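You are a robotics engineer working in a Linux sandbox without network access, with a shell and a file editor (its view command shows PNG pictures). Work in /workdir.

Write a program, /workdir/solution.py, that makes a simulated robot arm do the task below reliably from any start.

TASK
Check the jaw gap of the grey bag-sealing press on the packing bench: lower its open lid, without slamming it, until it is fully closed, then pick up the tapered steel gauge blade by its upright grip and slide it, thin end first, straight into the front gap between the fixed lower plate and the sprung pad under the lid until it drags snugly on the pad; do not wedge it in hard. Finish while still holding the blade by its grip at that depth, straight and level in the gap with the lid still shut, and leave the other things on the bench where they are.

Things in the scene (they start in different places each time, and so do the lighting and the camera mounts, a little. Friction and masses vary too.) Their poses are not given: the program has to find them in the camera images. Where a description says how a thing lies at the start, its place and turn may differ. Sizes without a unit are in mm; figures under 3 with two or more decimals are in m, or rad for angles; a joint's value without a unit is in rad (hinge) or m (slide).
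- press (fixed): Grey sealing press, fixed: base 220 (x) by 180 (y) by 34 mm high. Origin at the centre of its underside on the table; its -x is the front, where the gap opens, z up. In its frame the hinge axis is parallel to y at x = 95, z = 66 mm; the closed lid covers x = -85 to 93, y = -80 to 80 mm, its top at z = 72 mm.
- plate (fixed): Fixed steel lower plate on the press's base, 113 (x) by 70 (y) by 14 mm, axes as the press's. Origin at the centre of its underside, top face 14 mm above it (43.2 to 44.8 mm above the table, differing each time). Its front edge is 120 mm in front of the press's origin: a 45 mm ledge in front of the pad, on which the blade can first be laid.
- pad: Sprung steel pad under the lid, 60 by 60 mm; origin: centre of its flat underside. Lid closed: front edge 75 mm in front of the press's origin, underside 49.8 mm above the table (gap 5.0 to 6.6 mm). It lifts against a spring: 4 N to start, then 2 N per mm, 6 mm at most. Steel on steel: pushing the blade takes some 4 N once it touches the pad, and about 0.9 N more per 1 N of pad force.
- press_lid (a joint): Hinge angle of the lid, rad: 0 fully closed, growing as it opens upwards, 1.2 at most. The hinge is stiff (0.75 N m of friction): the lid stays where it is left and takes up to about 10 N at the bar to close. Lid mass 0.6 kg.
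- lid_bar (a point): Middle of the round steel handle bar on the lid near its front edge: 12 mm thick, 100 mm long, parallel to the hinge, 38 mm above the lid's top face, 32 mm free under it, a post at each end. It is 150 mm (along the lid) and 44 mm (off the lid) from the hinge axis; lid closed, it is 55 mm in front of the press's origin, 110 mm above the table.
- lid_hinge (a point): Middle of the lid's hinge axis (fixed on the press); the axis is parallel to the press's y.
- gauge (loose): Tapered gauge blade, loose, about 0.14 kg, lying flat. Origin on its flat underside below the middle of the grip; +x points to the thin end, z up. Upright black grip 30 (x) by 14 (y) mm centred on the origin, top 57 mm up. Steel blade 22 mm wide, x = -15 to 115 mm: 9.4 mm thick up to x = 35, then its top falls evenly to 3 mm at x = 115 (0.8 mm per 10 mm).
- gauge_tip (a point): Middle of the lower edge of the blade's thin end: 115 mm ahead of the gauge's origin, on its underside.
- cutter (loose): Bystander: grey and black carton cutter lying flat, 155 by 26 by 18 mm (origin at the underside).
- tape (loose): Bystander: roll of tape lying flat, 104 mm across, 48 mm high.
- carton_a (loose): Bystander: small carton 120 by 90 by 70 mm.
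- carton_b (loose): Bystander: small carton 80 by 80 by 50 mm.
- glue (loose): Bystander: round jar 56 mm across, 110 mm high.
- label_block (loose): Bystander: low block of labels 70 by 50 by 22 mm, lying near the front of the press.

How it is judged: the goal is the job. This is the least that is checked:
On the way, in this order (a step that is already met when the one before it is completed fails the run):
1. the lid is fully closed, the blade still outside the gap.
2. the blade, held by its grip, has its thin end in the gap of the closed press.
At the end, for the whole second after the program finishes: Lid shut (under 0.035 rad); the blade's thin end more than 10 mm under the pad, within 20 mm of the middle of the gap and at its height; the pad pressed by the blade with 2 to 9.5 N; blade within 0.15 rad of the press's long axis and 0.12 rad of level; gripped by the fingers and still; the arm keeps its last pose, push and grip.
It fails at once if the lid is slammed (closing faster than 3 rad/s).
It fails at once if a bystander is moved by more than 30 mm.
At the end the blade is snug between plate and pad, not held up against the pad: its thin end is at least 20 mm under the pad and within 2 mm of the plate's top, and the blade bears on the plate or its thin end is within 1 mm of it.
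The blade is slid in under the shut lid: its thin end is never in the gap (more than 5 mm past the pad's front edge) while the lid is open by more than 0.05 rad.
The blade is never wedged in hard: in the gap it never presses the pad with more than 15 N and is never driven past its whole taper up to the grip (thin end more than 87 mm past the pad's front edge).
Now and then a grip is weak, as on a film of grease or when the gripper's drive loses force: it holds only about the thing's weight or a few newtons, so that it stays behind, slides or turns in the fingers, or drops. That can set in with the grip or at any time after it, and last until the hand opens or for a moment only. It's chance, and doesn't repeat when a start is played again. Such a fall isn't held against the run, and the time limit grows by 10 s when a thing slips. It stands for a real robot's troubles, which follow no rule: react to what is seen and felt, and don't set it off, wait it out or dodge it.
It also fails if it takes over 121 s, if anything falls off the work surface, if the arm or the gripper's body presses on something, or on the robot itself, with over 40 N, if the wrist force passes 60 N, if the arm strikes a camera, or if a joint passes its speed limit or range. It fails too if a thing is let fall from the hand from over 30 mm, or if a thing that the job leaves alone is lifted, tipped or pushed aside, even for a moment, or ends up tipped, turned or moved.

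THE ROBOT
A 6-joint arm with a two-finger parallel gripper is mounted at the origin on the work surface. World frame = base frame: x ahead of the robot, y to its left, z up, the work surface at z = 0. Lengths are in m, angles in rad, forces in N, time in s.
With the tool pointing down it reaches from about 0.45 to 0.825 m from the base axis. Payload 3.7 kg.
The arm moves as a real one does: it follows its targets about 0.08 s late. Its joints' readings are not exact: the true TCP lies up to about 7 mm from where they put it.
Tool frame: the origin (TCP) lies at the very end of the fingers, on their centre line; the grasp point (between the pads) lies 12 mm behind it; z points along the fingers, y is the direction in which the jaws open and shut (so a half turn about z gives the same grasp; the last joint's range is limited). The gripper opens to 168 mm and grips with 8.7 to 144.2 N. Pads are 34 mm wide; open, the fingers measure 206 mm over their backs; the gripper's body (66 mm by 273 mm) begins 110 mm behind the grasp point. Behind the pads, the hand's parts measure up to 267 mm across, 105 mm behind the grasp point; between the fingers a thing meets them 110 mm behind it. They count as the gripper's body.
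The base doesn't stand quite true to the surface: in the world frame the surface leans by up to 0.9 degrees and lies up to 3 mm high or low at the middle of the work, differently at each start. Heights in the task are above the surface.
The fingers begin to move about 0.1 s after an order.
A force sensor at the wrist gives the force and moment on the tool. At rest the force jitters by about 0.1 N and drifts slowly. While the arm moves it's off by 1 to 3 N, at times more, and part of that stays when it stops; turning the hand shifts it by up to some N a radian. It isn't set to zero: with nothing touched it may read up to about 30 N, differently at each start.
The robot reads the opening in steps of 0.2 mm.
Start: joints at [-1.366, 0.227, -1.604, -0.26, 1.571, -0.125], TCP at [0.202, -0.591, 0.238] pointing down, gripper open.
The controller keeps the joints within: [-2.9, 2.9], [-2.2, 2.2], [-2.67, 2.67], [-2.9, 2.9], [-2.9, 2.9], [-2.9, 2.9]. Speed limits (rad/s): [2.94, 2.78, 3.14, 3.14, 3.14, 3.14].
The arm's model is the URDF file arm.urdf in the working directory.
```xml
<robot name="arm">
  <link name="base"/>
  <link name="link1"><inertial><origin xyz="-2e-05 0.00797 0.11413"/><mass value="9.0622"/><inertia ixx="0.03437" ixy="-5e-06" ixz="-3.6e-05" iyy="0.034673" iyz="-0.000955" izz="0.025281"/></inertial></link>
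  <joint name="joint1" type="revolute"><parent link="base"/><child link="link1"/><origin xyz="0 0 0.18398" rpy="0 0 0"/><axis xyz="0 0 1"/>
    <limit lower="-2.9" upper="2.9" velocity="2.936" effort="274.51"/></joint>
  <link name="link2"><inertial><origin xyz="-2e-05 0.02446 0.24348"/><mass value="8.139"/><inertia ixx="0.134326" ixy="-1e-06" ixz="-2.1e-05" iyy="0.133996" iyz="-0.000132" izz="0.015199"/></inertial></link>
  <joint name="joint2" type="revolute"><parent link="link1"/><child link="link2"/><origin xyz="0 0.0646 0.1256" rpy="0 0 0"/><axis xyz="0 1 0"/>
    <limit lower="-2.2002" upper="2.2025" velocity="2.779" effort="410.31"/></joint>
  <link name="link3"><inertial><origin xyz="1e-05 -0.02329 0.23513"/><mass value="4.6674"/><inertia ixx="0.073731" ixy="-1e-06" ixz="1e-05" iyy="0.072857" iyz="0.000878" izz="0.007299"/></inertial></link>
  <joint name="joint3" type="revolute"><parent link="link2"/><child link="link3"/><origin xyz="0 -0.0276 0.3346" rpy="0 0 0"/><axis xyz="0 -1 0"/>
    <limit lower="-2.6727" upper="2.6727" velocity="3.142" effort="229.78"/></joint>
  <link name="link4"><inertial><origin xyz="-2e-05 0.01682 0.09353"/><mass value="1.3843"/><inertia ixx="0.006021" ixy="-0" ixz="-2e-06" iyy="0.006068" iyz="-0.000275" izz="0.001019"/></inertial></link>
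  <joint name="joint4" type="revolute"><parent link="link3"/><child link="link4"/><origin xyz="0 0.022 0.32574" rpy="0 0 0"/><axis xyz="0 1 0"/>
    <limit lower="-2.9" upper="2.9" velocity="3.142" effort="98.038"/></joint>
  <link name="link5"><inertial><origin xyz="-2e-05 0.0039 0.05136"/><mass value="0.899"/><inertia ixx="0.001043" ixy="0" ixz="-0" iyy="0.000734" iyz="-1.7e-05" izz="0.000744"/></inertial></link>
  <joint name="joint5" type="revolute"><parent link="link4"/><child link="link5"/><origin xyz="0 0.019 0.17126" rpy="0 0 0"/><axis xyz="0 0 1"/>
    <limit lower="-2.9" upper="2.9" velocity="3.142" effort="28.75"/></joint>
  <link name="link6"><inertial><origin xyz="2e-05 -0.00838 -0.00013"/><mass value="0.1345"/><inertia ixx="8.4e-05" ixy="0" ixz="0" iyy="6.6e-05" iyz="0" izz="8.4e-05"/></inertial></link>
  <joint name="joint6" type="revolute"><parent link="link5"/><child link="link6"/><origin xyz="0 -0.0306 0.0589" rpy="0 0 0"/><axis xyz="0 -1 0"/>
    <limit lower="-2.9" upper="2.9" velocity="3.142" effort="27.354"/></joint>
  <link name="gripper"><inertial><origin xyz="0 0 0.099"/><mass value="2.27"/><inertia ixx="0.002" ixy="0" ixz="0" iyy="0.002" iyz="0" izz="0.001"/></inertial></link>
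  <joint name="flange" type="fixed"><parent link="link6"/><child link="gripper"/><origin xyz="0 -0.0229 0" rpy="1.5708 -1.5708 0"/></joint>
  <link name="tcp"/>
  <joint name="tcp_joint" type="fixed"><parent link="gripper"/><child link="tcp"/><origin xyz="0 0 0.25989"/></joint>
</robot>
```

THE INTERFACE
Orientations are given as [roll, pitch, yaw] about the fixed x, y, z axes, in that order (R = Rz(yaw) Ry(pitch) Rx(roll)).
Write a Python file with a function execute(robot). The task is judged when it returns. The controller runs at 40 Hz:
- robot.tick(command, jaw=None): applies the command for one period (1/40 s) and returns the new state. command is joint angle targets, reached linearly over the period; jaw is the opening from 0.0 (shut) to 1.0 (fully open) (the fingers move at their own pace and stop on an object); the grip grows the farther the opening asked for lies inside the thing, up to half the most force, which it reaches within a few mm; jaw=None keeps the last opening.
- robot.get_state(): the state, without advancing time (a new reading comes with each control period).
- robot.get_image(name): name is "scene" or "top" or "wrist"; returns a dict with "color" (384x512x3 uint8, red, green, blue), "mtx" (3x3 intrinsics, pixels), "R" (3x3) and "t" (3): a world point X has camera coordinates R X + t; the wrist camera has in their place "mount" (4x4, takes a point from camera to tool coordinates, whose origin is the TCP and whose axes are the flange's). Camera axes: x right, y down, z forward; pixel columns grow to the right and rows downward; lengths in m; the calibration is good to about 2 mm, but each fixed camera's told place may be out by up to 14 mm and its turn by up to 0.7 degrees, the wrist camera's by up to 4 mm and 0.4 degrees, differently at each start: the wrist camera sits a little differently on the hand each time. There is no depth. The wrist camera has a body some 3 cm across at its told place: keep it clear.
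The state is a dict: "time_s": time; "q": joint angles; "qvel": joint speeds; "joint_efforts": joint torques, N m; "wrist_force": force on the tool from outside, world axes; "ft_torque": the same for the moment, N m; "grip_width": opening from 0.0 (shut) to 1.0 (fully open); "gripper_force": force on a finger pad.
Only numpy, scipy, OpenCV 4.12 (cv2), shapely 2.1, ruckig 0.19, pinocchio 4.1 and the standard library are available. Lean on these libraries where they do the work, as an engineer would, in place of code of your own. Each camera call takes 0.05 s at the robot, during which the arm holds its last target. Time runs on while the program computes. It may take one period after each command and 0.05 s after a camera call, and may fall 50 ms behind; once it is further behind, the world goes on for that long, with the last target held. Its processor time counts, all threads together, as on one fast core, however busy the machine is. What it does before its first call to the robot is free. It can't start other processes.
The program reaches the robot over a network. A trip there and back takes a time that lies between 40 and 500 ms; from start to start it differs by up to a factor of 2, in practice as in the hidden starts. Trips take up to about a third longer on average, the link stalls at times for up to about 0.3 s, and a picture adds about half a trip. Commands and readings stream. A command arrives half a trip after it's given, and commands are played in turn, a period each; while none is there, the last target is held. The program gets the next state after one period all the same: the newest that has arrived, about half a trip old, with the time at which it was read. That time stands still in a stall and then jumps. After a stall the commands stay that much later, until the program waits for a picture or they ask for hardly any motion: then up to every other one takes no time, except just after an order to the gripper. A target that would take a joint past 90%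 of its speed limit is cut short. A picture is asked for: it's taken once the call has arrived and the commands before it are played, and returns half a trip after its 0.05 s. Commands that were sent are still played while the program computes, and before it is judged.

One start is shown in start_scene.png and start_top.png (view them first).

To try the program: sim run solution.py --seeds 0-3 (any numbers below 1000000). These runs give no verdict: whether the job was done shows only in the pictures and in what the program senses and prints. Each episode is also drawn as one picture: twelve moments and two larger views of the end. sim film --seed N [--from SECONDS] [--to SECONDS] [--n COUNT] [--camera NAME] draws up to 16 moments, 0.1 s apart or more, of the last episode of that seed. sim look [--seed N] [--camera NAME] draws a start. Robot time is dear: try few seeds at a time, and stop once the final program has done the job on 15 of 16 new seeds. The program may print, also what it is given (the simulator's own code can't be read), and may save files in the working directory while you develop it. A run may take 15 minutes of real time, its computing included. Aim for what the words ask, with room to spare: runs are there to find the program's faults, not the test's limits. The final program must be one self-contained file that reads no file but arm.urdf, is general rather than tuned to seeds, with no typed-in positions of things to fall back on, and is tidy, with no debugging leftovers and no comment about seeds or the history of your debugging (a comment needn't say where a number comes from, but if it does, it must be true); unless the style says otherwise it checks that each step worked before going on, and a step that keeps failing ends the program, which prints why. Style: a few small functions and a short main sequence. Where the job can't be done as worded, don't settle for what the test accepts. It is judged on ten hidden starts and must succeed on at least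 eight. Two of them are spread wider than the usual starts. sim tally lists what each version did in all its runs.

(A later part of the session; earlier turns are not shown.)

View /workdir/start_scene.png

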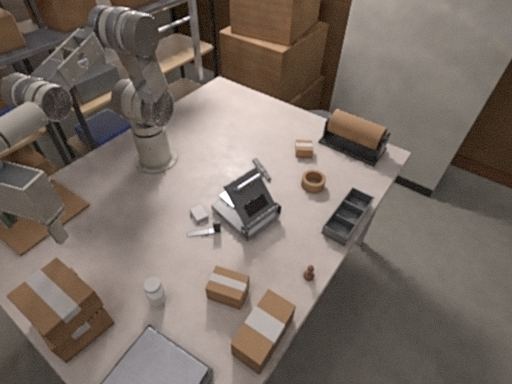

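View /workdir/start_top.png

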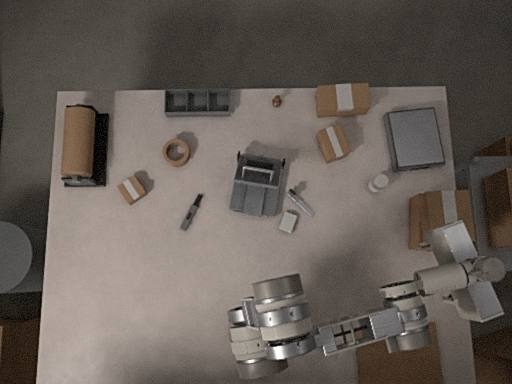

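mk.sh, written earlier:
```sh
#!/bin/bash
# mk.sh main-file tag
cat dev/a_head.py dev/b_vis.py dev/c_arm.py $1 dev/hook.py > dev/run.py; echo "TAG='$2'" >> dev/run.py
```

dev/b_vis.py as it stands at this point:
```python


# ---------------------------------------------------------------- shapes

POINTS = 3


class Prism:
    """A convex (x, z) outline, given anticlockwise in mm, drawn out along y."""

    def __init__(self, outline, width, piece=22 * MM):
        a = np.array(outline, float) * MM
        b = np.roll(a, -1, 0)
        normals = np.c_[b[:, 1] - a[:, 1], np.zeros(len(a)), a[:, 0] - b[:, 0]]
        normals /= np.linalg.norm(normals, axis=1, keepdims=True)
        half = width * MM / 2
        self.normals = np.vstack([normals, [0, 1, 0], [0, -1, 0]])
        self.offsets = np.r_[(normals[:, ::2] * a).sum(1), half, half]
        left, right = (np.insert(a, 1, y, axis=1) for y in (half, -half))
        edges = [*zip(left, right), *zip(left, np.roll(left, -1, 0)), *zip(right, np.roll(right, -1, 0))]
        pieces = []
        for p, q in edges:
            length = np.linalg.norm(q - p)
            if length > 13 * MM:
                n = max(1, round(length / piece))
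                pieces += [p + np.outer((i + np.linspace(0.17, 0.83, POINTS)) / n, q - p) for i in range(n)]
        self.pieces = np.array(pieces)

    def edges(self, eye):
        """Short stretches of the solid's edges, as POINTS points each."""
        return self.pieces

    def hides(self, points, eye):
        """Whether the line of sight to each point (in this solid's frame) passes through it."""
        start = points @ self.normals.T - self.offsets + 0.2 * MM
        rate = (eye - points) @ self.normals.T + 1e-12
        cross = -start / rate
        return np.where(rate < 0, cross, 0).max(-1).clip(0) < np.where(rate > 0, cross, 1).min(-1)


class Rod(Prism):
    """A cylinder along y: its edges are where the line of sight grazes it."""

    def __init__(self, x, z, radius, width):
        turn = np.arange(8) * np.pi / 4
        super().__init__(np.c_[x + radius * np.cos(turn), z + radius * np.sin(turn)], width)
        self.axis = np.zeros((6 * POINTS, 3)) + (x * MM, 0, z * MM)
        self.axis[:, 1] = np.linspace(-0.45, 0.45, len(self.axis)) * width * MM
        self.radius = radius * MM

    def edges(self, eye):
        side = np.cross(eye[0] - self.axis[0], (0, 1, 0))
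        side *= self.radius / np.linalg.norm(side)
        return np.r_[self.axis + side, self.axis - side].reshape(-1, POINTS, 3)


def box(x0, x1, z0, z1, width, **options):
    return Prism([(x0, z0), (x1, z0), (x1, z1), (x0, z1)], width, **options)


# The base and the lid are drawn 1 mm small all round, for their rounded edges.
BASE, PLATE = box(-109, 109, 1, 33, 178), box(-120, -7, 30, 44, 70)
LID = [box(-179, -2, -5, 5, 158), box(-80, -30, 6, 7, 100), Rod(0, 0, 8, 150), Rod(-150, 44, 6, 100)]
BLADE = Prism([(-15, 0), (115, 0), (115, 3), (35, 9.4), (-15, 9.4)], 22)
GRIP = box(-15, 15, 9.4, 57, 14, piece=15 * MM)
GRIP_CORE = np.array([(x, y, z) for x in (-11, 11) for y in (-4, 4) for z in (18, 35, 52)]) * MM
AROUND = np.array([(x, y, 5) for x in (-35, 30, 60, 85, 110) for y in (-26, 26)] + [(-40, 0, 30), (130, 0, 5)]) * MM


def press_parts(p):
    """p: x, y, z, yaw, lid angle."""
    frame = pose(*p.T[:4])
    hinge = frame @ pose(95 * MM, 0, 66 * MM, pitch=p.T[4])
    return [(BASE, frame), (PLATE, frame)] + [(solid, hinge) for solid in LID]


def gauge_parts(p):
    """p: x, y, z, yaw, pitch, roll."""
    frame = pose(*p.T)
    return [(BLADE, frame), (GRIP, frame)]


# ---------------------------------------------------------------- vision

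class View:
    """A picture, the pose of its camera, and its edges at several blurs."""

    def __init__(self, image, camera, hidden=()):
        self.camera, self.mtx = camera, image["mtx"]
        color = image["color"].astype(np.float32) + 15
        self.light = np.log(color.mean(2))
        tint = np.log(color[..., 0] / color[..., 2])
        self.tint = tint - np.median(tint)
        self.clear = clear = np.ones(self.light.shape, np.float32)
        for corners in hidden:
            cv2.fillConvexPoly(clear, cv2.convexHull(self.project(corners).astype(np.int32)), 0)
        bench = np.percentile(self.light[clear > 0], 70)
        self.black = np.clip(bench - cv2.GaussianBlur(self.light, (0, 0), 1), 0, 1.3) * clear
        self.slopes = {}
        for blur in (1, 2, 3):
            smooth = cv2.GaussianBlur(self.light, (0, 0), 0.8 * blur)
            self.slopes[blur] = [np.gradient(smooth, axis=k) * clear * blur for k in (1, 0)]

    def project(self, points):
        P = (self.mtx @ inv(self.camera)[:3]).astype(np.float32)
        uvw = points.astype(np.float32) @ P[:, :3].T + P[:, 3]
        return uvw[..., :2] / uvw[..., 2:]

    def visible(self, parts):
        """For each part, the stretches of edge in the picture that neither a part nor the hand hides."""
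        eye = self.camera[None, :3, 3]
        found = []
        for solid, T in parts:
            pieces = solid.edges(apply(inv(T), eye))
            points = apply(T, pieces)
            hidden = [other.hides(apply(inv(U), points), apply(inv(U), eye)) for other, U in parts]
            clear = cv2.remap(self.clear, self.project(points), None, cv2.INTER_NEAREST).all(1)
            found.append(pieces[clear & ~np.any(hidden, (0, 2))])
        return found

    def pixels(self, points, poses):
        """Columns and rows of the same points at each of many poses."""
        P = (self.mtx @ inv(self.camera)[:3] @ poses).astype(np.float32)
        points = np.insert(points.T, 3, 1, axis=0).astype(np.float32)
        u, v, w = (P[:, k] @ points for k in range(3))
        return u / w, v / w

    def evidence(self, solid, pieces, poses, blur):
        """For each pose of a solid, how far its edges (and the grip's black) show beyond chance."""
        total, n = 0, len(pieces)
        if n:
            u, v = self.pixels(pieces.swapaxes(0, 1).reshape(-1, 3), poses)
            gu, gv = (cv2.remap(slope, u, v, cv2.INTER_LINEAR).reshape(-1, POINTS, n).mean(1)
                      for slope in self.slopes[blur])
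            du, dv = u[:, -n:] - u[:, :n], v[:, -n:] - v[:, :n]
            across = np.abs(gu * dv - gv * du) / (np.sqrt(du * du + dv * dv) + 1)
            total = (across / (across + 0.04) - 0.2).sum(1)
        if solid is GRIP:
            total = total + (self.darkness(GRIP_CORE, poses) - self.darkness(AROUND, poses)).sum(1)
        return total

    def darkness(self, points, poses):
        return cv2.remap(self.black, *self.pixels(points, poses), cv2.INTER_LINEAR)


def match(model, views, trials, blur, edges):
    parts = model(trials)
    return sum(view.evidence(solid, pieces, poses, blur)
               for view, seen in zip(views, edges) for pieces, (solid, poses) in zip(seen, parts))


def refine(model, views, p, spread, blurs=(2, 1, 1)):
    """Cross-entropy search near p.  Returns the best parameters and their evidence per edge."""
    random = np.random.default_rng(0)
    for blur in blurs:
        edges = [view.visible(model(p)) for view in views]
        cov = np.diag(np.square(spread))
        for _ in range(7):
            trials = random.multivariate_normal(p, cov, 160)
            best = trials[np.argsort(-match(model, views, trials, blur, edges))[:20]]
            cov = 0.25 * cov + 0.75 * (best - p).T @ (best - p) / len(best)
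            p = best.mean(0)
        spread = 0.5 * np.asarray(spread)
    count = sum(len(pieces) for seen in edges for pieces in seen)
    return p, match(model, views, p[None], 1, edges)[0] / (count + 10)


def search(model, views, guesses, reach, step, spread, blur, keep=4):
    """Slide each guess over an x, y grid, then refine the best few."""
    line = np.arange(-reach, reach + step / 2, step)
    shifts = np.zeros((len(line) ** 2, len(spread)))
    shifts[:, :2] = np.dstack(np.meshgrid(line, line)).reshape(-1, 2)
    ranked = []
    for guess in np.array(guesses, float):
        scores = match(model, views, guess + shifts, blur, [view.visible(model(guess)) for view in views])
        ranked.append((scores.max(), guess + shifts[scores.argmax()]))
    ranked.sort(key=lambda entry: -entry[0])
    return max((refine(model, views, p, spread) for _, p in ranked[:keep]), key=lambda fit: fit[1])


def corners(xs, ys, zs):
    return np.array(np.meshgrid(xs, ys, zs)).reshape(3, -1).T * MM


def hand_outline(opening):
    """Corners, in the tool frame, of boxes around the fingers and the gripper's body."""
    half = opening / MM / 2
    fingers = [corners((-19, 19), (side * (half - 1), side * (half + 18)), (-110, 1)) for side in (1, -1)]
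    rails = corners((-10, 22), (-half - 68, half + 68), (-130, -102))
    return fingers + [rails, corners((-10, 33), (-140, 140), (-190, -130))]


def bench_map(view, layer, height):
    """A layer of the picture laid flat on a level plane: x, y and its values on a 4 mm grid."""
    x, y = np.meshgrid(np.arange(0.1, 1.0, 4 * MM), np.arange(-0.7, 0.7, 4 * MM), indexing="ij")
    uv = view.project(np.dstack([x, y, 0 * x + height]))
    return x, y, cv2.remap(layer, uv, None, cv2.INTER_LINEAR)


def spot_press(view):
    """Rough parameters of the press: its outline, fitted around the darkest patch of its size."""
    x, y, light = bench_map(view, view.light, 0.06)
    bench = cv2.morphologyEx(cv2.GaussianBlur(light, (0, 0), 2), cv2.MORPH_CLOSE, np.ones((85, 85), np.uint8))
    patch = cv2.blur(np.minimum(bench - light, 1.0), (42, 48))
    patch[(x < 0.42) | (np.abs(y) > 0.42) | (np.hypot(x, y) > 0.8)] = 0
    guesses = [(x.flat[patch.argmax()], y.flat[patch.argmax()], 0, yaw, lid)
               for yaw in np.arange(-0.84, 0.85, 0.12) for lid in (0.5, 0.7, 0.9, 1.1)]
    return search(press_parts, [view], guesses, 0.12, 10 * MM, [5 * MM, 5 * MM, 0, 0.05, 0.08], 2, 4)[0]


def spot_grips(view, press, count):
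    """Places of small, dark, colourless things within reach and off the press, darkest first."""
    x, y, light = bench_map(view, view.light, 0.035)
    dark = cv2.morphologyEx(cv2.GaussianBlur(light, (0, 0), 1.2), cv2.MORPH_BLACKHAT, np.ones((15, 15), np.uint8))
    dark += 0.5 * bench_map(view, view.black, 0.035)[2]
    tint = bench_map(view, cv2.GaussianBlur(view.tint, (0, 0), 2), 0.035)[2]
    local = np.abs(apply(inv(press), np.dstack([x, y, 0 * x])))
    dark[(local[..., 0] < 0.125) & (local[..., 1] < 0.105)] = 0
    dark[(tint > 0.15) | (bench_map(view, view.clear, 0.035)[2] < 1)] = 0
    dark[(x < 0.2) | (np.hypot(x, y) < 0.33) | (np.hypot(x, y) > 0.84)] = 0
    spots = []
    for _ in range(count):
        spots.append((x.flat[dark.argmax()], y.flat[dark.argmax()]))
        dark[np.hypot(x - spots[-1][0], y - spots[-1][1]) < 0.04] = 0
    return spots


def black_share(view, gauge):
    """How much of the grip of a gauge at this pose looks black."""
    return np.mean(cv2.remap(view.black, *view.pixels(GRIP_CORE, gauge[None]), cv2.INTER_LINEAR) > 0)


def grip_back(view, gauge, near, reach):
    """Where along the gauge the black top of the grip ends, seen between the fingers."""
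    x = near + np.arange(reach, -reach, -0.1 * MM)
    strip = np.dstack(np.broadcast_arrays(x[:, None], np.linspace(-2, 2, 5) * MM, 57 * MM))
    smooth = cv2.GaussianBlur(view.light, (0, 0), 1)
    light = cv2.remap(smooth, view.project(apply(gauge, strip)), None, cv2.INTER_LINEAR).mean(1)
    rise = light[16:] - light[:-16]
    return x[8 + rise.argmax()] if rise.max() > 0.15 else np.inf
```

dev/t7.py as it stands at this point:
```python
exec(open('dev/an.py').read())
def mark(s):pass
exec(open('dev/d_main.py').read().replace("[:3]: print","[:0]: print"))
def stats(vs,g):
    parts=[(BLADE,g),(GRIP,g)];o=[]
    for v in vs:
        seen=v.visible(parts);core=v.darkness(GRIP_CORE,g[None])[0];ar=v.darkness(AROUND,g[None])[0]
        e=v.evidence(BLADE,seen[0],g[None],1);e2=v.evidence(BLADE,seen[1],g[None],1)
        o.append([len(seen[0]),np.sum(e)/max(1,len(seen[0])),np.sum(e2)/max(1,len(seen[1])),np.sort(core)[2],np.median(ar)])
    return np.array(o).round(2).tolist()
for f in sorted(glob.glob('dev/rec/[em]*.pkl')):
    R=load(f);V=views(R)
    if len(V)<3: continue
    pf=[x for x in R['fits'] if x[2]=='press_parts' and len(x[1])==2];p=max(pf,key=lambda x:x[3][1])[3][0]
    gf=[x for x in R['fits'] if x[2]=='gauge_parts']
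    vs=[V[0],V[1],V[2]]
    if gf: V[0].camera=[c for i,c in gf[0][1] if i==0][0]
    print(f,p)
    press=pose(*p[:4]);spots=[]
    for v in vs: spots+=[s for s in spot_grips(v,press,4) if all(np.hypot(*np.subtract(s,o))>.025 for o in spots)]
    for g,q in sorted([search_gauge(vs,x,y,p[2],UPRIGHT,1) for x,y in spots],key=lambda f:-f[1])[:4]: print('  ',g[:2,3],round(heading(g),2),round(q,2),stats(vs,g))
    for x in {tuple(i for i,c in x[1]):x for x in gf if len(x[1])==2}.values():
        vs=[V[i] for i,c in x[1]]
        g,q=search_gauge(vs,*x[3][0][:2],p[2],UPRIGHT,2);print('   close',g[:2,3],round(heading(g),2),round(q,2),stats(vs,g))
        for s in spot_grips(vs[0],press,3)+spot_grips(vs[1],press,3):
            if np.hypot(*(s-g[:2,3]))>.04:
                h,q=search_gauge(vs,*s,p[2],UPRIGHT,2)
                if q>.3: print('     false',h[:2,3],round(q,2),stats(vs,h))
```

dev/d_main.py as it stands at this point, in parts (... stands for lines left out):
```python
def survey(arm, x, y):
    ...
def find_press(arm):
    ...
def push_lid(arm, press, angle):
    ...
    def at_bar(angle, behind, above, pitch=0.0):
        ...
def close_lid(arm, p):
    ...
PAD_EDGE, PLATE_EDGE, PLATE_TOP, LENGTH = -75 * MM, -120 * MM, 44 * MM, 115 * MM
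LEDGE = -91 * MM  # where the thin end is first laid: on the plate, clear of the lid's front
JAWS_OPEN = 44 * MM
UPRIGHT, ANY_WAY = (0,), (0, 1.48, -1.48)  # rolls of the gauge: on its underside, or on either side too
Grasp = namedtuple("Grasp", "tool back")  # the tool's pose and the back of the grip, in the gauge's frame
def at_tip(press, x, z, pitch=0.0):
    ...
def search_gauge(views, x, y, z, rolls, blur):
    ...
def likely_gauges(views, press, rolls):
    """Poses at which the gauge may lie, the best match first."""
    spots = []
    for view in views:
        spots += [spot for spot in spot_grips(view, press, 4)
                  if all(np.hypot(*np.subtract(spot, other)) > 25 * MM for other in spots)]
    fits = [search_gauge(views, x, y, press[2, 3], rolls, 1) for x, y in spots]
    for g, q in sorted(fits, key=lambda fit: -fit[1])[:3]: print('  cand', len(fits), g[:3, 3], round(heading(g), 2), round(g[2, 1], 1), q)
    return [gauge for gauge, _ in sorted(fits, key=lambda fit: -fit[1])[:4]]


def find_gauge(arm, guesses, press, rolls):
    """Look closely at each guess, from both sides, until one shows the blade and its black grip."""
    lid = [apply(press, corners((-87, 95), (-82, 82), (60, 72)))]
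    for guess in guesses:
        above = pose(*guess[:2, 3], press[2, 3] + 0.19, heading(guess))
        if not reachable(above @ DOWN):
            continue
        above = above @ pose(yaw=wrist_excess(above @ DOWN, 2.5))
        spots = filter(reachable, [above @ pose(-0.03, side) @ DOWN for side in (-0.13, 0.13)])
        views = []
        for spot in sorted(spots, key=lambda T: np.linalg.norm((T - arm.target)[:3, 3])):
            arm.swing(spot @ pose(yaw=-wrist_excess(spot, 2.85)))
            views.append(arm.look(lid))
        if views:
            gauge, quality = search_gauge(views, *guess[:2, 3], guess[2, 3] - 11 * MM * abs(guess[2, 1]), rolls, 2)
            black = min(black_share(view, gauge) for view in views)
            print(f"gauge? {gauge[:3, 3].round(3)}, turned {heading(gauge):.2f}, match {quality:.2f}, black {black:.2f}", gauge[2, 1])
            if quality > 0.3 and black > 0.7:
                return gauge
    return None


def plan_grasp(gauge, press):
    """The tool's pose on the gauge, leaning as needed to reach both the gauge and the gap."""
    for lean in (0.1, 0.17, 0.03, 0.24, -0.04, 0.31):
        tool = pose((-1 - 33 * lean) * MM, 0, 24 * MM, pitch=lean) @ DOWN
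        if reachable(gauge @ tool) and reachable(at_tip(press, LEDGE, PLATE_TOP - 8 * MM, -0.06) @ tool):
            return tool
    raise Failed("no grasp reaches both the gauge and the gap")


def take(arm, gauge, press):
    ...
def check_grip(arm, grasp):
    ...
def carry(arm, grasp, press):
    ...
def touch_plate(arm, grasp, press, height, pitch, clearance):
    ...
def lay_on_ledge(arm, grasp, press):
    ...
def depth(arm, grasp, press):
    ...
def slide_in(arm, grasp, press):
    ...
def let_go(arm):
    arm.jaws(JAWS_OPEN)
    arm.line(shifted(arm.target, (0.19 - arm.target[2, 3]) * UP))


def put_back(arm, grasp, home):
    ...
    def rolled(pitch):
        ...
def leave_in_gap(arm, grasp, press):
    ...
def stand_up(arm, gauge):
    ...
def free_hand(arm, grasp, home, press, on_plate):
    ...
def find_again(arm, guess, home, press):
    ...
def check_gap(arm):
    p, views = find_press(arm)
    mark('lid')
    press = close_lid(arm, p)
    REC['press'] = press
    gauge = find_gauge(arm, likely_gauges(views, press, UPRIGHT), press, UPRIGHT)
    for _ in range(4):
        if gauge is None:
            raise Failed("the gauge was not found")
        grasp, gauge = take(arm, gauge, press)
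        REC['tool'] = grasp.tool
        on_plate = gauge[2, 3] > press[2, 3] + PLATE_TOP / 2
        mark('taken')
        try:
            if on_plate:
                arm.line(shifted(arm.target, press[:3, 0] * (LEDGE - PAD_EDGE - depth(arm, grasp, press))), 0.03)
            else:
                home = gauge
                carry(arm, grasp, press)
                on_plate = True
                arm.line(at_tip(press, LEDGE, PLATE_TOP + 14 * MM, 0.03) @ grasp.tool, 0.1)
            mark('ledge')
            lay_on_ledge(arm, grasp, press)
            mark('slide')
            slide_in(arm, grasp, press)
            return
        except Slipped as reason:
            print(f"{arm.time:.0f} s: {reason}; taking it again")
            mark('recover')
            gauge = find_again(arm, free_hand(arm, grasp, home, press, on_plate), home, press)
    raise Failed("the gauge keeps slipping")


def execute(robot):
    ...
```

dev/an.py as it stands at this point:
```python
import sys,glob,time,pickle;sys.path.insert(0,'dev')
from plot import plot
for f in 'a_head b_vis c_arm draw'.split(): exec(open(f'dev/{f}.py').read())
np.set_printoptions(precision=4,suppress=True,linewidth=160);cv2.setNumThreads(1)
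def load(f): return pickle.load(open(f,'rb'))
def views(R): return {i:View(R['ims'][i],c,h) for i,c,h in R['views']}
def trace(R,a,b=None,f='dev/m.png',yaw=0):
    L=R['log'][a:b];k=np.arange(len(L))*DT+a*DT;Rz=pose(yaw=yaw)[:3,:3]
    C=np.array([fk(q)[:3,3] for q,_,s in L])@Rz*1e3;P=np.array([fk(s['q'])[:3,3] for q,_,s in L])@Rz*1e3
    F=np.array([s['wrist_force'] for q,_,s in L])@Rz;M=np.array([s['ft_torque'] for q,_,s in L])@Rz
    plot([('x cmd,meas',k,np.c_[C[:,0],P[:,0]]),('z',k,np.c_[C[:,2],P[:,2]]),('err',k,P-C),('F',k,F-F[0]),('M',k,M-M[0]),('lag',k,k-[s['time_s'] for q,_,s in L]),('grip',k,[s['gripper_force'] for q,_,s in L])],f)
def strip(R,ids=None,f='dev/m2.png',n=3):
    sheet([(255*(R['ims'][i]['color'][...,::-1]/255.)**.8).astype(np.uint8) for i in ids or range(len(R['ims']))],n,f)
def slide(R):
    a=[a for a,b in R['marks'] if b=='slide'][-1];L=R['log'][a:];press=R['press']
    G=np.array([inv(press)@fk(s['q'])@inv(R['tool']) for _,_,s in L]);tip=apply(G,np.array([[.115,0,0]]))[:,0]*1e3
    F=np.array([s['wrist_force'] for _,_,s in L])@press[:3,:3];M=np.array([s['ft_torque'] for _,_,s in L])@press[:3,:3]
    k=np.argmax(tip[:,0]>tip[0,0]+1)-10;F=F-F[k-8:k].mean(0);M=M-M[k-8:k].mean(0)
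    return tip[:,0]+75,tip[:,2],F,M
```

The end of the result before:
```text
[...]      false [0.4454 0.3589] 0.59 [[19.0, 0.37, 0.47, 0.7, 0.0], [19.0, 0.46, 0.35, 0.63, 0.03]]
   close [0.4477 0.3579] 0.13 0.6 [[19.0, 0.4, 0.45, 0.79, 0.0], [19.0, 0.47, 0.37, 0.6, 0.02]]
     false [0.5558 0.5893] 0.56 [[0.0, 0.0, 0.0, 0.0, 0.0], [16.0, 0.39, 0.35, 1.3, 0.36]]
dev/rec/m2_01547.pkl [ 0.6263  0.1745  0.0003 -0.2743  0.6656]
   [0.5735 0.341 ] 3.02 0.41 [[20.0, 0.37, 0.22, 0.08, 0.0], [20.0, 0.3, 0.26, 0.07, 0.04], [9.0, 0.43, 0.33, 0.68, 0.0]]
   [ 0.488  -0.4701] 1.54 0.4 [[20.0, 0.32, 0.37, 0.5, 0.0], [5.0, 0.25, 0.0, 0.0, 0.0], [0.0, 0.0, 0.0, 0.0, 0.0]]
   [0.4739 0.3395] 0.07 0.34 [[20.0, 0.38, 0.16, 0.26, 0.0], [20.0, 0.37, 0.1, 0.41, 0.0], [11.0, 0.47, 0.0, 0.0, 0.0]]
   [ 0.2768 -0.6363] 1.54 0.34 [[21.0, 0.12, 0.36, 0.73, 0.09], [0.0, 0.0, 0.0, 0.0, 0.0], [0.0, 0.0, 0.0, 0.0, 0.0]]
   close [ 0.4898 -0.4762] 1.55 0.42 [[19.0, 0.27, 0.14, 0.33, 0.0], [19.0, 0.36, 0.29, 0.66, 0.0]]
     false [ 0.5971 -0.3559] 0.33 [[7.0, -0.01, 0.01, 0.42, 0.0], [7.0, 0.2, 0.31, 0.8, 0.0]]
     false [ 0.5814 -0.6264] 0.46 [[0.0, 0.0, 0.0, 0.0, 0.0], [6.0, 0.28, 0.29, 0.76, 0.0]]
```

```bash
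cd /workdir; python3 - <<'E'
s=open('dev/b_vis.py').read()
s=s.replace("(np.hypot(x, y) > 0.84)] = 0","(np.hypot(x, y) > 0.78)] = 0")
s=s.replace("AROUND = ","BLADE_TOP = np.array([(x, 0, 5) for x in (60, 75, 90, 105)]) * MM\nAROUND = ")
a=s.index("def black_share");b=s.index("def grip_back")
s=s[:a]+'''def looks_like_gauge(views, gauge):
    """Whether every view shows a blade's outline and a grip that is dark from foot to top."""
    shown = []
    for view in views:
        pieces = view.visible([(BLADE, gauge), (GRIP, gauge)])[0]
        grip, blade, around = (view.darkness(points, gauge[None])[0] for points in (GRIP_CORE, BLADE_TOP, AROUND))
        outline = np.sum(view.evidence(BLADE, pieces, gauge[None], 1)) / (len(pieces) + 1)
        shown.append((outline, np.percentile(grip, 25) - np.median(around), np.median(grip) - np.median(blade)))
    outline, upright, lighter = np.transpose(shown)
    print('    shown', outline.round(2), upright.round(2), lighter.round(2))
    return len(views) == 2 and outline.mean() > 0.2 and upright.min() > 0.2 and lighter.mean() > 0.05


'''+s[b:]
open('dev/b_vis.py','w').write(s)
s=open('dev/d_main.py').read()
a=s.index("def find_gauge");b=s.index("def plan_grasp")
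s=s[:a]+'''def look_from_both_sides(arm, guess, press):
    above = pose(*guess[:2, 3], press[2, 3] + 0.23, heading(guess))
    above = above @ pose(yaw=wrist_excess(above @ DOWN, 2.5))
    spots = []
    for side in (-1, 1):
        spots += [*filter(reachable, (above @ pose(-0.05, side * far) @ DOWN for far in (0.2, 0.14, 0.08, 0.02)))][:1]
    views = []
    for spot in sorted(spots, key=lambda T: np.linalg.norm((T - arm.target)[:3, 3])):
        arm.swing(spot @ pose(yaw=-wrist_excess(spot, 2.85)))
        views.append(arm.look([apply(press, corners((-87, 95), (-82, 82), (60, 72)))]))
    return views


def find_gauge(arm, guesses, press, rolls):
    """Look closely at each guess until one proves to be the gauge.  Returns its pose, or None."""
    for guess in guesses:
        views = look_from_both_sides(arm, guess, press)
        gauge, quality = search_gauge(views, *guess[:2, 3], guess[2, 3] - 11 * MM * abs(guess[2, 1]), rolls, 2)
        print(f"gauge? {gauge[:3, 3].round(3)}, turned {heading(gauge):.2f}, match {quality:.2f}", gauge[2, 1])
        if looks_like_gauge(views, gauge) and quality > 0.33:
            return gauge
    return None


'''+s[b:]
s=s.replace("""    return [gauge for gauge, _ in sorted(fits, key=lambda fit: -fit[1])[:4]]
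""","""    likely = []
    for gauge, _ in sorted(fits, key=lambda fit: -fit[1]):
        if all(np.linalg.norm((gauge - other)[:3, 3]) > 20 * MM for other in likely):
            likely.append(gauge)
    return likely[:5]
""")
s=s.replace("(0.19 - arm.target[2, 3])","(0.2 - arm.target[2, 3])")
s=s.replace("""    gauge = find_gauge(arm, likely_gauges(views, press, UPRIGHT), press, UPRIGHT)
""","""    likely = likely_gauges(views, press, UPRIGHT)
    if PROBE: print('PROBE', find_gauge(arm, likely[1:2], press, UPRIGHT) is not None)
    gauge = find_gauge(arm, likely, press, UPRIGHT)
""")
open('dev/d_main.py','w').write(s)
E
sed -i 's/^# mk.sh.*//' dev/mk.sh; echo 'echo "PROBE=${3:-0}" >> dev/run.py' >> dev/mk.sh
dev/mk.sh dev/d_main.py m3 1; sim run dev/run.py --seeds 3,6,9
```

```text
seed 3: ran (78.24 s, 5.28 s of it while the program computed)
  peaks (forces smoothed over 0.04 s; joint_speed as a share of its limit): {'wrist_N': 27.63, 'joint_speed': 0.61}
  printed:
    press at [ 0.587 -0.049  0.001], turned 0.05, lid 0.75, match 0.38
    lid seen at -0.014 rad, match 0.42 [ 0.588  -0.0498 -0.0076  0.049  -0.0142] -0.006869184568041489
      cand 8 [ 0.5858 -0.3415 -0.0069] 1.64 0.0 0.56071264
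      cand 8 [ 0.459   0.267  -0.0069] 2.98 0.0 0.484247
      cand 8 [ 0.4987  0.423  -0.0069] 1.71 0.0 0.417095
    gauge? [ 0.461  0.271 -0.007], turned 3.00, match 0.37 0.0
        shown [0.18 0.29] [0.58 0.18] [-0.21  0.13]
    PROBE False
    gauge? [ 0.587 -0.343 -0.007], turned 1.59, match 0.61 0.0
        shown [0.31 0.42] [0.71 0.85] [0.67 0.64]
      moved -1.214306433183765e-14 -14.499999999999941 47.6583
      moved -1.214306433183765e-14 -14.499999999999941 51.8167
      level 41.6826415009021 41.760119976201324 41.83834968803135 -0.0026975762700008478 65.3333
      moved -1.214306433183765e-14 -14.499999999999941 76.6917
    snug: 43 mm under the pad, which drags with 1.8 N [-3.13   -0.3147  6.1046]
      low grip [1.3]
    dev/rec/m3_02093.pkl
seed 6: ran (75.35 s, 4.54 s of it while the program computed)
  peaks (forces smoothed over 0.04 s; joint_speed as a share of its limit): {'wrist_N': 24.69, 'joint_speed': 0.68}
  printed:
    press at [0.576 0.039 0.003], turned -0.07, lid 0.75, match 0.40
    lid seen at 0.019 rad, match 0.42 [ 0.5762  0.038  -0.0006 -0.0746  0.0188] -0.0015724414952242999
      cand 7 [ 0.6055  0.3411 -0.0016] -3.1 0.0 0.5272235
      cand 7 [ 0.5096 -0.2662 -0.0016] 3.07 0.0 0.48050734
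      cand 7 [ 0.4325 -0.2527 -0.0016] -0.28 0.0 0.42884672
    gauge? [ 0.495 -0.266 -0.002], turned 2.96, match 0.41 0.0
        shown [0.24 0.33] [0.27 0.68] [0.17 0.14]
    PROBE True
    gauge? [ 0.608  0.34  -0.002], turned -3.08, match 0.58 0.0
        shown [0.35 0.27] [0.99 0.63] [1.04 0.55]
      moved -1.3877787807814457e-14 -15.99999999999993 48.4833
      moved -1.3877787807814457e-14 -15.99999999999993 53.5833
      level 42.10720846063595 42.61813192945133 42.170765907980666 0.015426414533471145 65.5083
      moved -1.3877787807814457e-14 -15.99999999999993 73.7583
    snug: 29 mm under the pad, which drags with 2.0 N [-2.6777  0.5531  2.964 ]
      low grip [1.2]
    dev/rec/m3_02107.pkl
seed 9: ran (98.16 s, 5.9 s of it while the program computed)
  peaks (forces smoothed over 0.04 s; joint_speed as a share of its limit): {'wrist_N': 30.6, 'joint_speed': 0.65}
  printed:
    press at [ 0.585 -0.015 -0.   ], turned 0.17, lid 0.51, match 0.39
    lid seen at -0.015 rad, match 0.39 [ 0.5842 -0.0149 -0.004   0.1643 -0.0151] -0.00462188470001014
      cand 9 [ 0.615  -0.1678 -0.0046] -1.35 0.0 0.47728637
      cand 9 [ 0.615  -0.1678 -0.0046] -1.35 0.0 0.47724217
      cand 9 [ 0.5279  0.2175 -0.0046] 2.74 0.0 0.4142368
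    gauge? [ 0.511  0.231 -0.005], turned 2.70, match 0.30 0.0
        shown [0.24 0.27] [0.05 0.14] [-0.57  0.05]
    PROBE False
    gauge? [ 0.611 -0.168 -0.005], turned -1.36, match 0.53 0.0
        shown [0.33 0.36] [0.64 0.72] [0.64 0.59]
      moved inf -24.099999999999884 50.65
    51 s: the gauge has moved in the fingers; taking it again
    gauge? [ 0.608 -0.169 -0.005], turned -1.35, match 0.54 0.0
        shown [0.36 0.36] [0.74 0.65] [0.59 0.64]
      moved -1.214306433183765e-14 -13.699999999999946 67.5
      moved -0.7000000000000148 -13.699999999999946 71.6167
      level 43.68803045782631 44.121195493396954 43.706146417815276 0.014312037089023465 85.6583
      moved -0.7000000000000148 -13.699999999999946 96.5667
    snug: 35 mm under the pad, which drags with 1.7 N [-2.3571 -0.58    2.8858]
      low grip [51.2, 51.2, 51.3, 51.4, 51.6, 51.7, 51.8, 51.8, 52.0, 52.1, 52.2, 52.3, 52.4, 52.5, 52.6, 52.7, 52.7]
    dev/rec/m3_03374.pkl
seed 3 drawn, picture: /workdir/pics/film_24_3.png
seed 6 drawn, picture: /workdir/pics/film_24_6.png
seed 9 drawn, picture: /workdir/pics/film_24_9.png
3 run
```

```bash
cd /workdir; python3 -c "
exec(open('dev/an.py').read())
P=[]
for n in ('m2_01547','m3_02093','m3_02107','m3_03374'):
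  R=load(f'dev/rec/{n}.pkl');d,z,F,M=slide(R);P+=[('z',d,z),('F, My/.28',d,np.c_[F,M[:,1]/.28])]
plot(P,H=190)
print(len(R['ims']));sheet([cv2.resize((255*(R['ims'][i]['color'][...,::-1]/255.)**.6).astype(np.uint8)[20:330,140:350],None,fx=1.8,fy=1.8,interpolation=2) for i in range(7,16)],4,'dev/m2.png')
"
```

View /workdir/dev/m.png

View /workdir/dev/m2.png

```text
16
```

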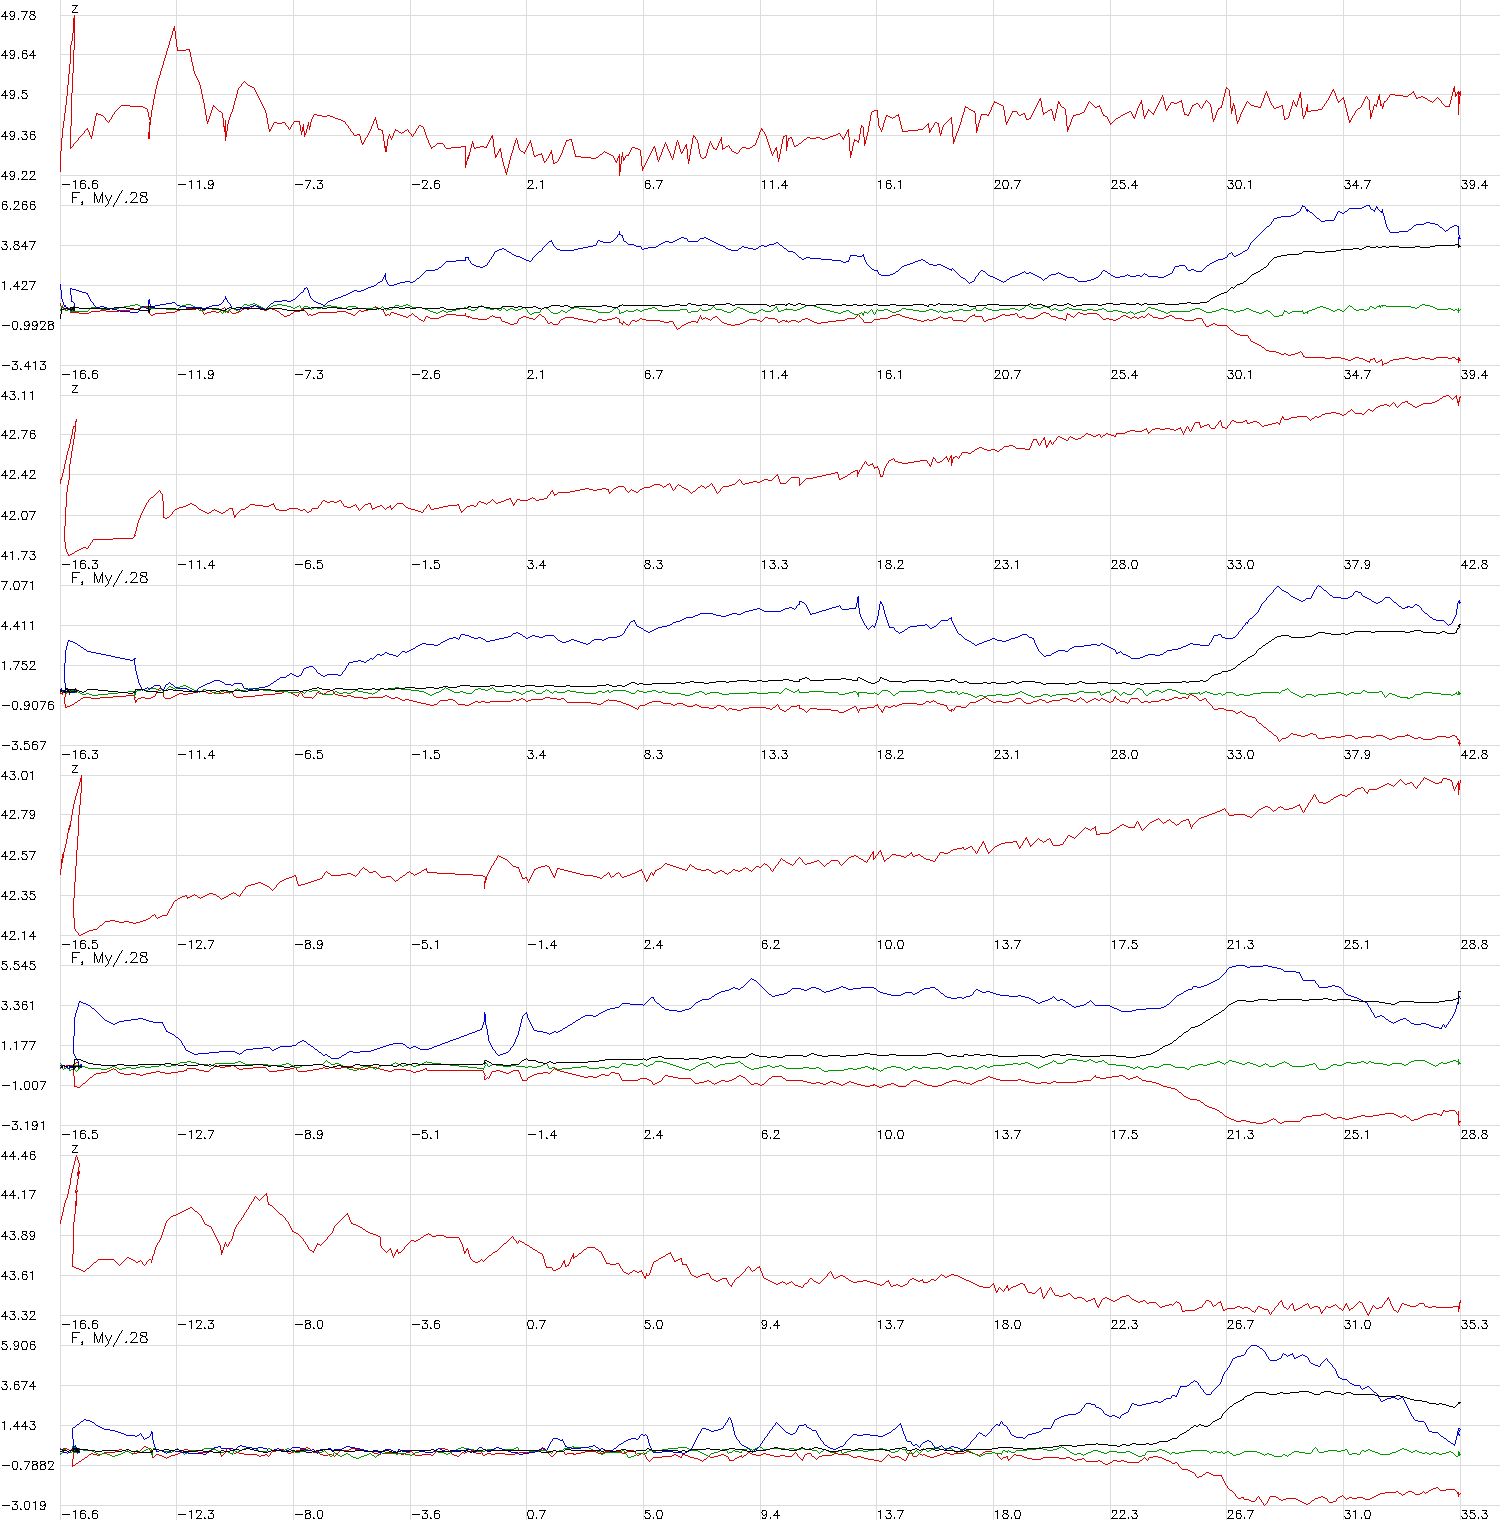

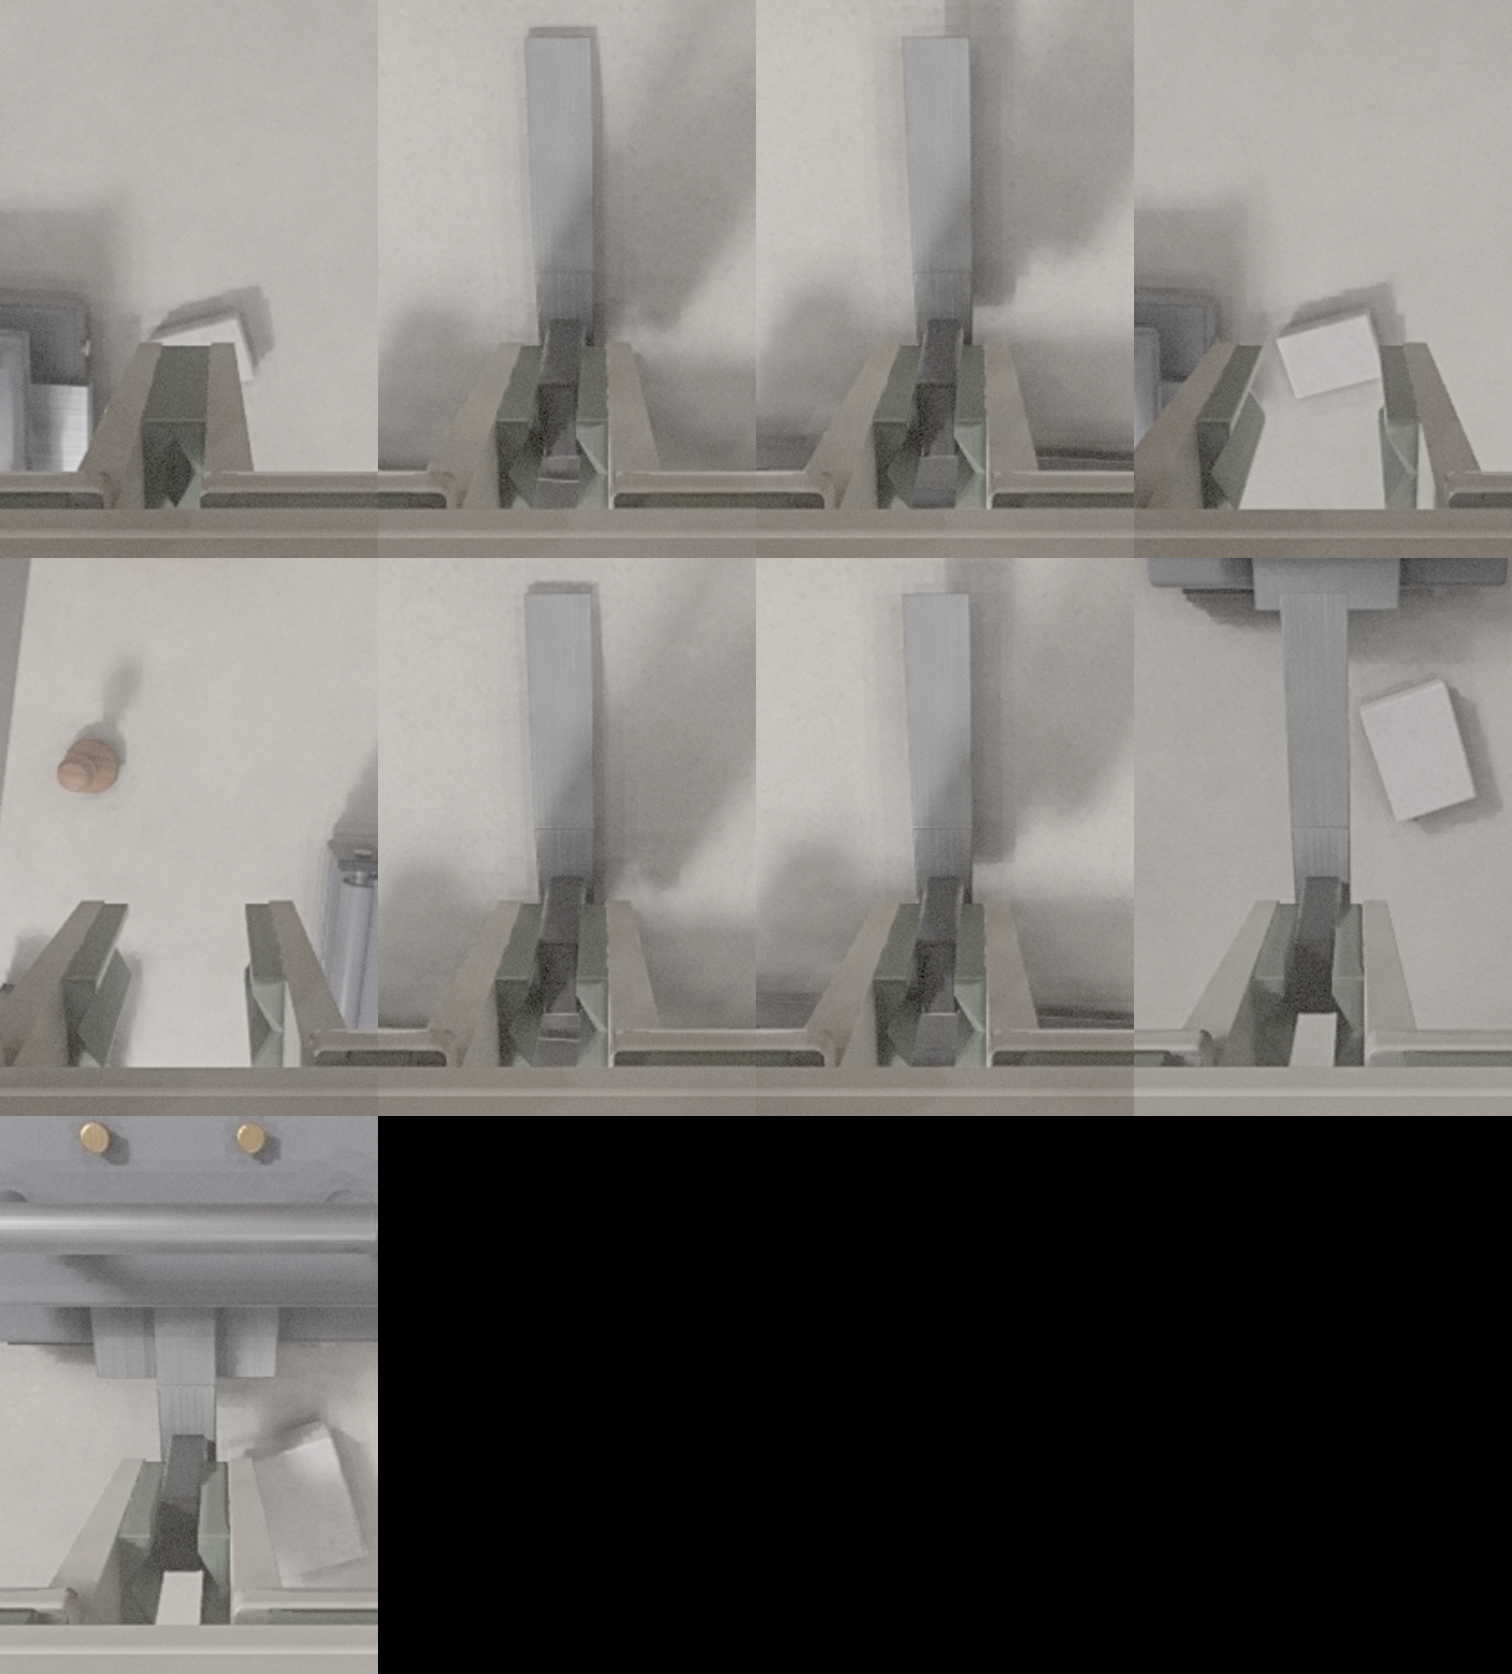

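```bash
cd /workdir; python3 - <<'E'
s=open('dev/b_vis.py').read()
a=s.index("def looks_like_gauge")
s=s[:a]+'''def likeness(view, gauge):
    """How much darker the grip is, from foot to top, than the bench around it and than the blade."""
    grip, blade, around = (view.darkness(points, gauge[None])[0] for points in (GRIP_CORE, BLADE_TOP, AROUND))
    return min(np.percentile(grip, 25) - np.median(around), 0.6), min(np.median(grip) - np.median(blade), 0.6)


def cross_edges(view, gauge):
    """Edge strength along a held gauge, around its thin end, its bend, and its grip's foot and back."""
    smooth = cv2.GaussianBlur(view.light, (0, 0), 1)
    along, across = np.arange(-10, 10, 0.25)[:, None], np.linspace(-2.5, 2.5, 7)
    profiles = []
    for x, z in ((115, 3), (35, 9.4), (15, 9.4), (-15, 57)):
        strip = np.dstack(np.broadcast_arrays(x + along, across, z)) * MM
        light = cv2.remap(smooth, view.project(apply(gauge, strip)), None, cv2.INTER_LINEAR).mean(1)
        profiles.append(np.minimum(np.abs(light[4:] - light[:-4]), 0.2))
    return profiles


def edges_in_place(before, now):
    """How many of those edges are within 0.75 mm of where they were."""
    fits = [cv2.matchTemplate(b, a[12:-12], cv2.TM_CCOEFF_NORMED).ravel() for a, b in zip(before, now)]
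    return sum(fit.max() > 0.5 and abs(fit.argmax() - 12) <= 3 for fit in fits)
'''
open('dev/b_vis.py','w').write(s)
E
cat > dev/t8.py <<'E'
exec(open('dev/an.py').read())
def prof(R,V,i,tool): return cross_edges(V[i],fk(R['log'][R['ims'][i]['k']][2]['q'])@inv(tool))
def det(a,b):
    fits=[cv2.matchTemplate(y,x[12:-12],cv2.TM_CCOEFF_NORMED).ravel() for x,y in zip(a,b)]
    return edges_in_place(a,b),[(int(f.argmax()-12),round(float(f.max()),2)) for f in fits]
A=[]
for f in sorted(glob.glob('dev/rec/[em]*.pkl')):
    R=load(f);V=views(R);tool=R.get('tool',pose(0,0,.024,pitch=.12)@DOWN)
    ids=[i for i in V if i and R['log'][R['ims'][i]['k']][2]['gripper_force']>5]
    if not ids: continue
    print(f);prev=None
    for i in ids:
        p=prof(R,V,i,tool)
        if prev!=i-1: ref=p;print(' ref',i);A.append(p)
        else: print('  ',i,*det(ref,p),'| prev',det(last,p)[0])
        prev=i;last=p
    # the same picture read as if the gauge had shifted or turned
    print('  shifted',[int(det(last,prof(R,V,ids[-1],T@tool))[0]) for T in (pose(.0015),pose(.004),pose(.008),pose(.015),pose(-.006),pose(z=.006),pose(z=.038,pitch=.08)@pose(z=-.038),pose(z=.038,pitch=.5)@pose(z=-.038))])
E
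python3 dev/t8.py
```

```text
dev/rec/e2_01335.pkl
 ref 8
   9 4 [(0, 0.9), (0, 0.97), (0, 0.97), (-2, 0.73)] | prev 4
   10 1 [(-12, 0.38), (-3, 0.74), (4, 0.59), (1, 0.49)] | prev 2
   11 2 [(-11, 0.61), (-3, 0.69), (1, 0.76), (-5, 0.5)] | prev 4
   12 1 [(-12, 0.7), (-2, 0.75), (-9, 0.51), (-5, 0.5)] | prev 3
   13 2 [(-1, 0.66), (-3, 0.81), (-12, 0.36), (1, 0.5)] | prev 2
   14 1 [(-12, 0.48), (-3, 0.83), (10, 0.23), (1, 0.49)] | prev 3
   15 1 [(6, 0.71), (-3, 0.68), (3, 0.49), (10, 0.48)] | prev 2
  shifted [0, 2, 0, 1, 0, 1, 1, 1]
dev/rec/e2_04045.pkl
 ref 8
   9 4 [(0, 0.8), (0, 1.0), (0, 1.0), (0, 0.98)] | prev 4
   10 3 [(-2, 0.55), (8, 0.61), (3, 0.89), (0, 0.91)] | prev 3
   11 3 [(-11, 0.32), (1, 0.71), (1, 0.78), (0, 0.93)] | prev 3
   12 2 [(-12, 0.25), (9, 0.53), (2, 0.83), (0, 0.92)] | prev 4
   13 2 [(-6, 0.41), (9, 0.55), (3, 0.92), (1, 0.94)] | prev 3
   14 2 [(-6, 0.46), (8, 0.58), (3, 0.92), (1, 0.92)] | prev 4
   15 3 [(2, 0.53), (9, 0.74), (1, 0.75), (0, 0.92)] | prev 3
  shifted [0, 0, 0, 0, 0, 1, 1, 1]
dev/rec/e2_04949.pkl
 ref 8
   9 4 [(0, 0.92), (0, 0.99), (0, 0.98), (0, 1.0)] | prev 4
   10 3 [(4, 0.91), (0, 1.0), (0, 0.97), (0, 0.99)] | prev 3
   11 3 [(-5, 0.6), (0, 1.0), (0, 0.98), (0, 1.0)] | prev 3
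   12 3 [(-5, 0.74), (0, 0.99), (1, 0.99), (0, 0.99)] | prev 4
   13 3 [(5, 0.78), (0, 1.0), (0, 0.98), (0, 0.99)] | prev 3
   14 4 [(2, 0.6), (0, 1.0), (0, 0.97), (0, 0.99)] | prev 4
   15 2 [(12, 0.42), (-12, 0.58), (0, 0.97), (0, 0.99)] | prev 2
  shifted [0, 0, 0, 0, 0, 1, 1, 0]
dev/rec/m1_02291.pkl
 ref 6
   7 4 [(-1, 0.81), (1, 0.98), (0, 0.99), (0, 0.93)] | prev 4
   8 2 [(-4, 0.78), (1, 0.86), (-12, 0.6), (-1, 0.82)] | prev 3
   9 2 [(-6, 0.38), (-5, 0.62), (-1, 0.73), (0, 0.98)] | prev 2
  shifted [0, 0, 0, 0, 0, 1, 1, 0]
dev/rec/m1_04530.pkl
 ref 6
   7 2 [(-1, 0.73), (-12, 0.43), (-3, 0.96), (12, 0.96)] | prev 2
 ref 10
   11 4 [(0, 0.99), (0, 1.0), (0, 0.98), (0, 0.97)] | prev 4
   12 3 [(-3, 0.58), (-4, 0.86), (0, 0.99), (0, 0.92)] | prev 3
   13 2 [(9, 0.29), (-4, 0.81), (0, 0.99), (0, 0.97)] | prev 3
  shifted [0, 0, 1, 0, 0, 1, 1, 0]
dev/rec/m2_01547.pkl
 ref 6
   7 4 [(1, 0.89), (0, 0.97), (0, 0.98), (0, 0.99)] | prev 4
   8 4 [(0, 0.87), (-2, 0.73), (-1, 0.98), (0, 0.98)] | prev 4
   9 3 [(-12, 0.54), (-2, 0.81), (-2, 0.97), (0, 0.98)] | prev 3
  shifted [0, 0, 0, 2, 0, 1, 0, 1]
dev/rec/m3_02093.pkl
 ref 8
   9 4 [(0, 0.97), (0, 1.0), (0, 0.98), (0, 1.0)] | prev 4
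   10 3 [(1, 0.89), (9, 0.74), (-1, 0.94), (1, 0.95)] | prev 3
   11 3 [(9, 0.18), (0, 0.71), (-1, 0.94), (1, 0.93)] | prev 3
  shifted [0, 0, 0, 0, 0, 1, 1, 1]
dev/rec/m3_02107.pkl
 ref 8
   9 4 [(0, 0.91), (0, 0.98), (0, 1.0), (0, 0.99)] | prev 4
   10 4 [(0, 0.83), (3, 0.8), (-1, 0.84), (0, 0.94)] | prev 4
   11 3 [(12, 0.06), (3, 0.75), (0, 0.98), (0, 0.9)] | prev 3
  shifted [0, 1, 0, 0, 0, 1, 1, 1]
dev/rec/m3_03374.pkl
 ref 8
   9 2 [(-11, 0.65), (0, 0.89), (0, 0.96), (1, 0.26)] | prev 2
 ref 12
   13 1 [(-12, 0.7), (-1, 0.45), (0, 0.95), (1, 0.47)] | prev 1
   14 3 [(0, 0.57), (-3, 0.63), (-1, 0.95), (-3, 0.41)] | prev 3
   15 1 [(-9, -0.16), (-4, 0.55), (-1, 0.98), (-1, 0.42)] | prev 3
  shifted [0, 0, 0, 0, 0, 1, 1, 2]
```

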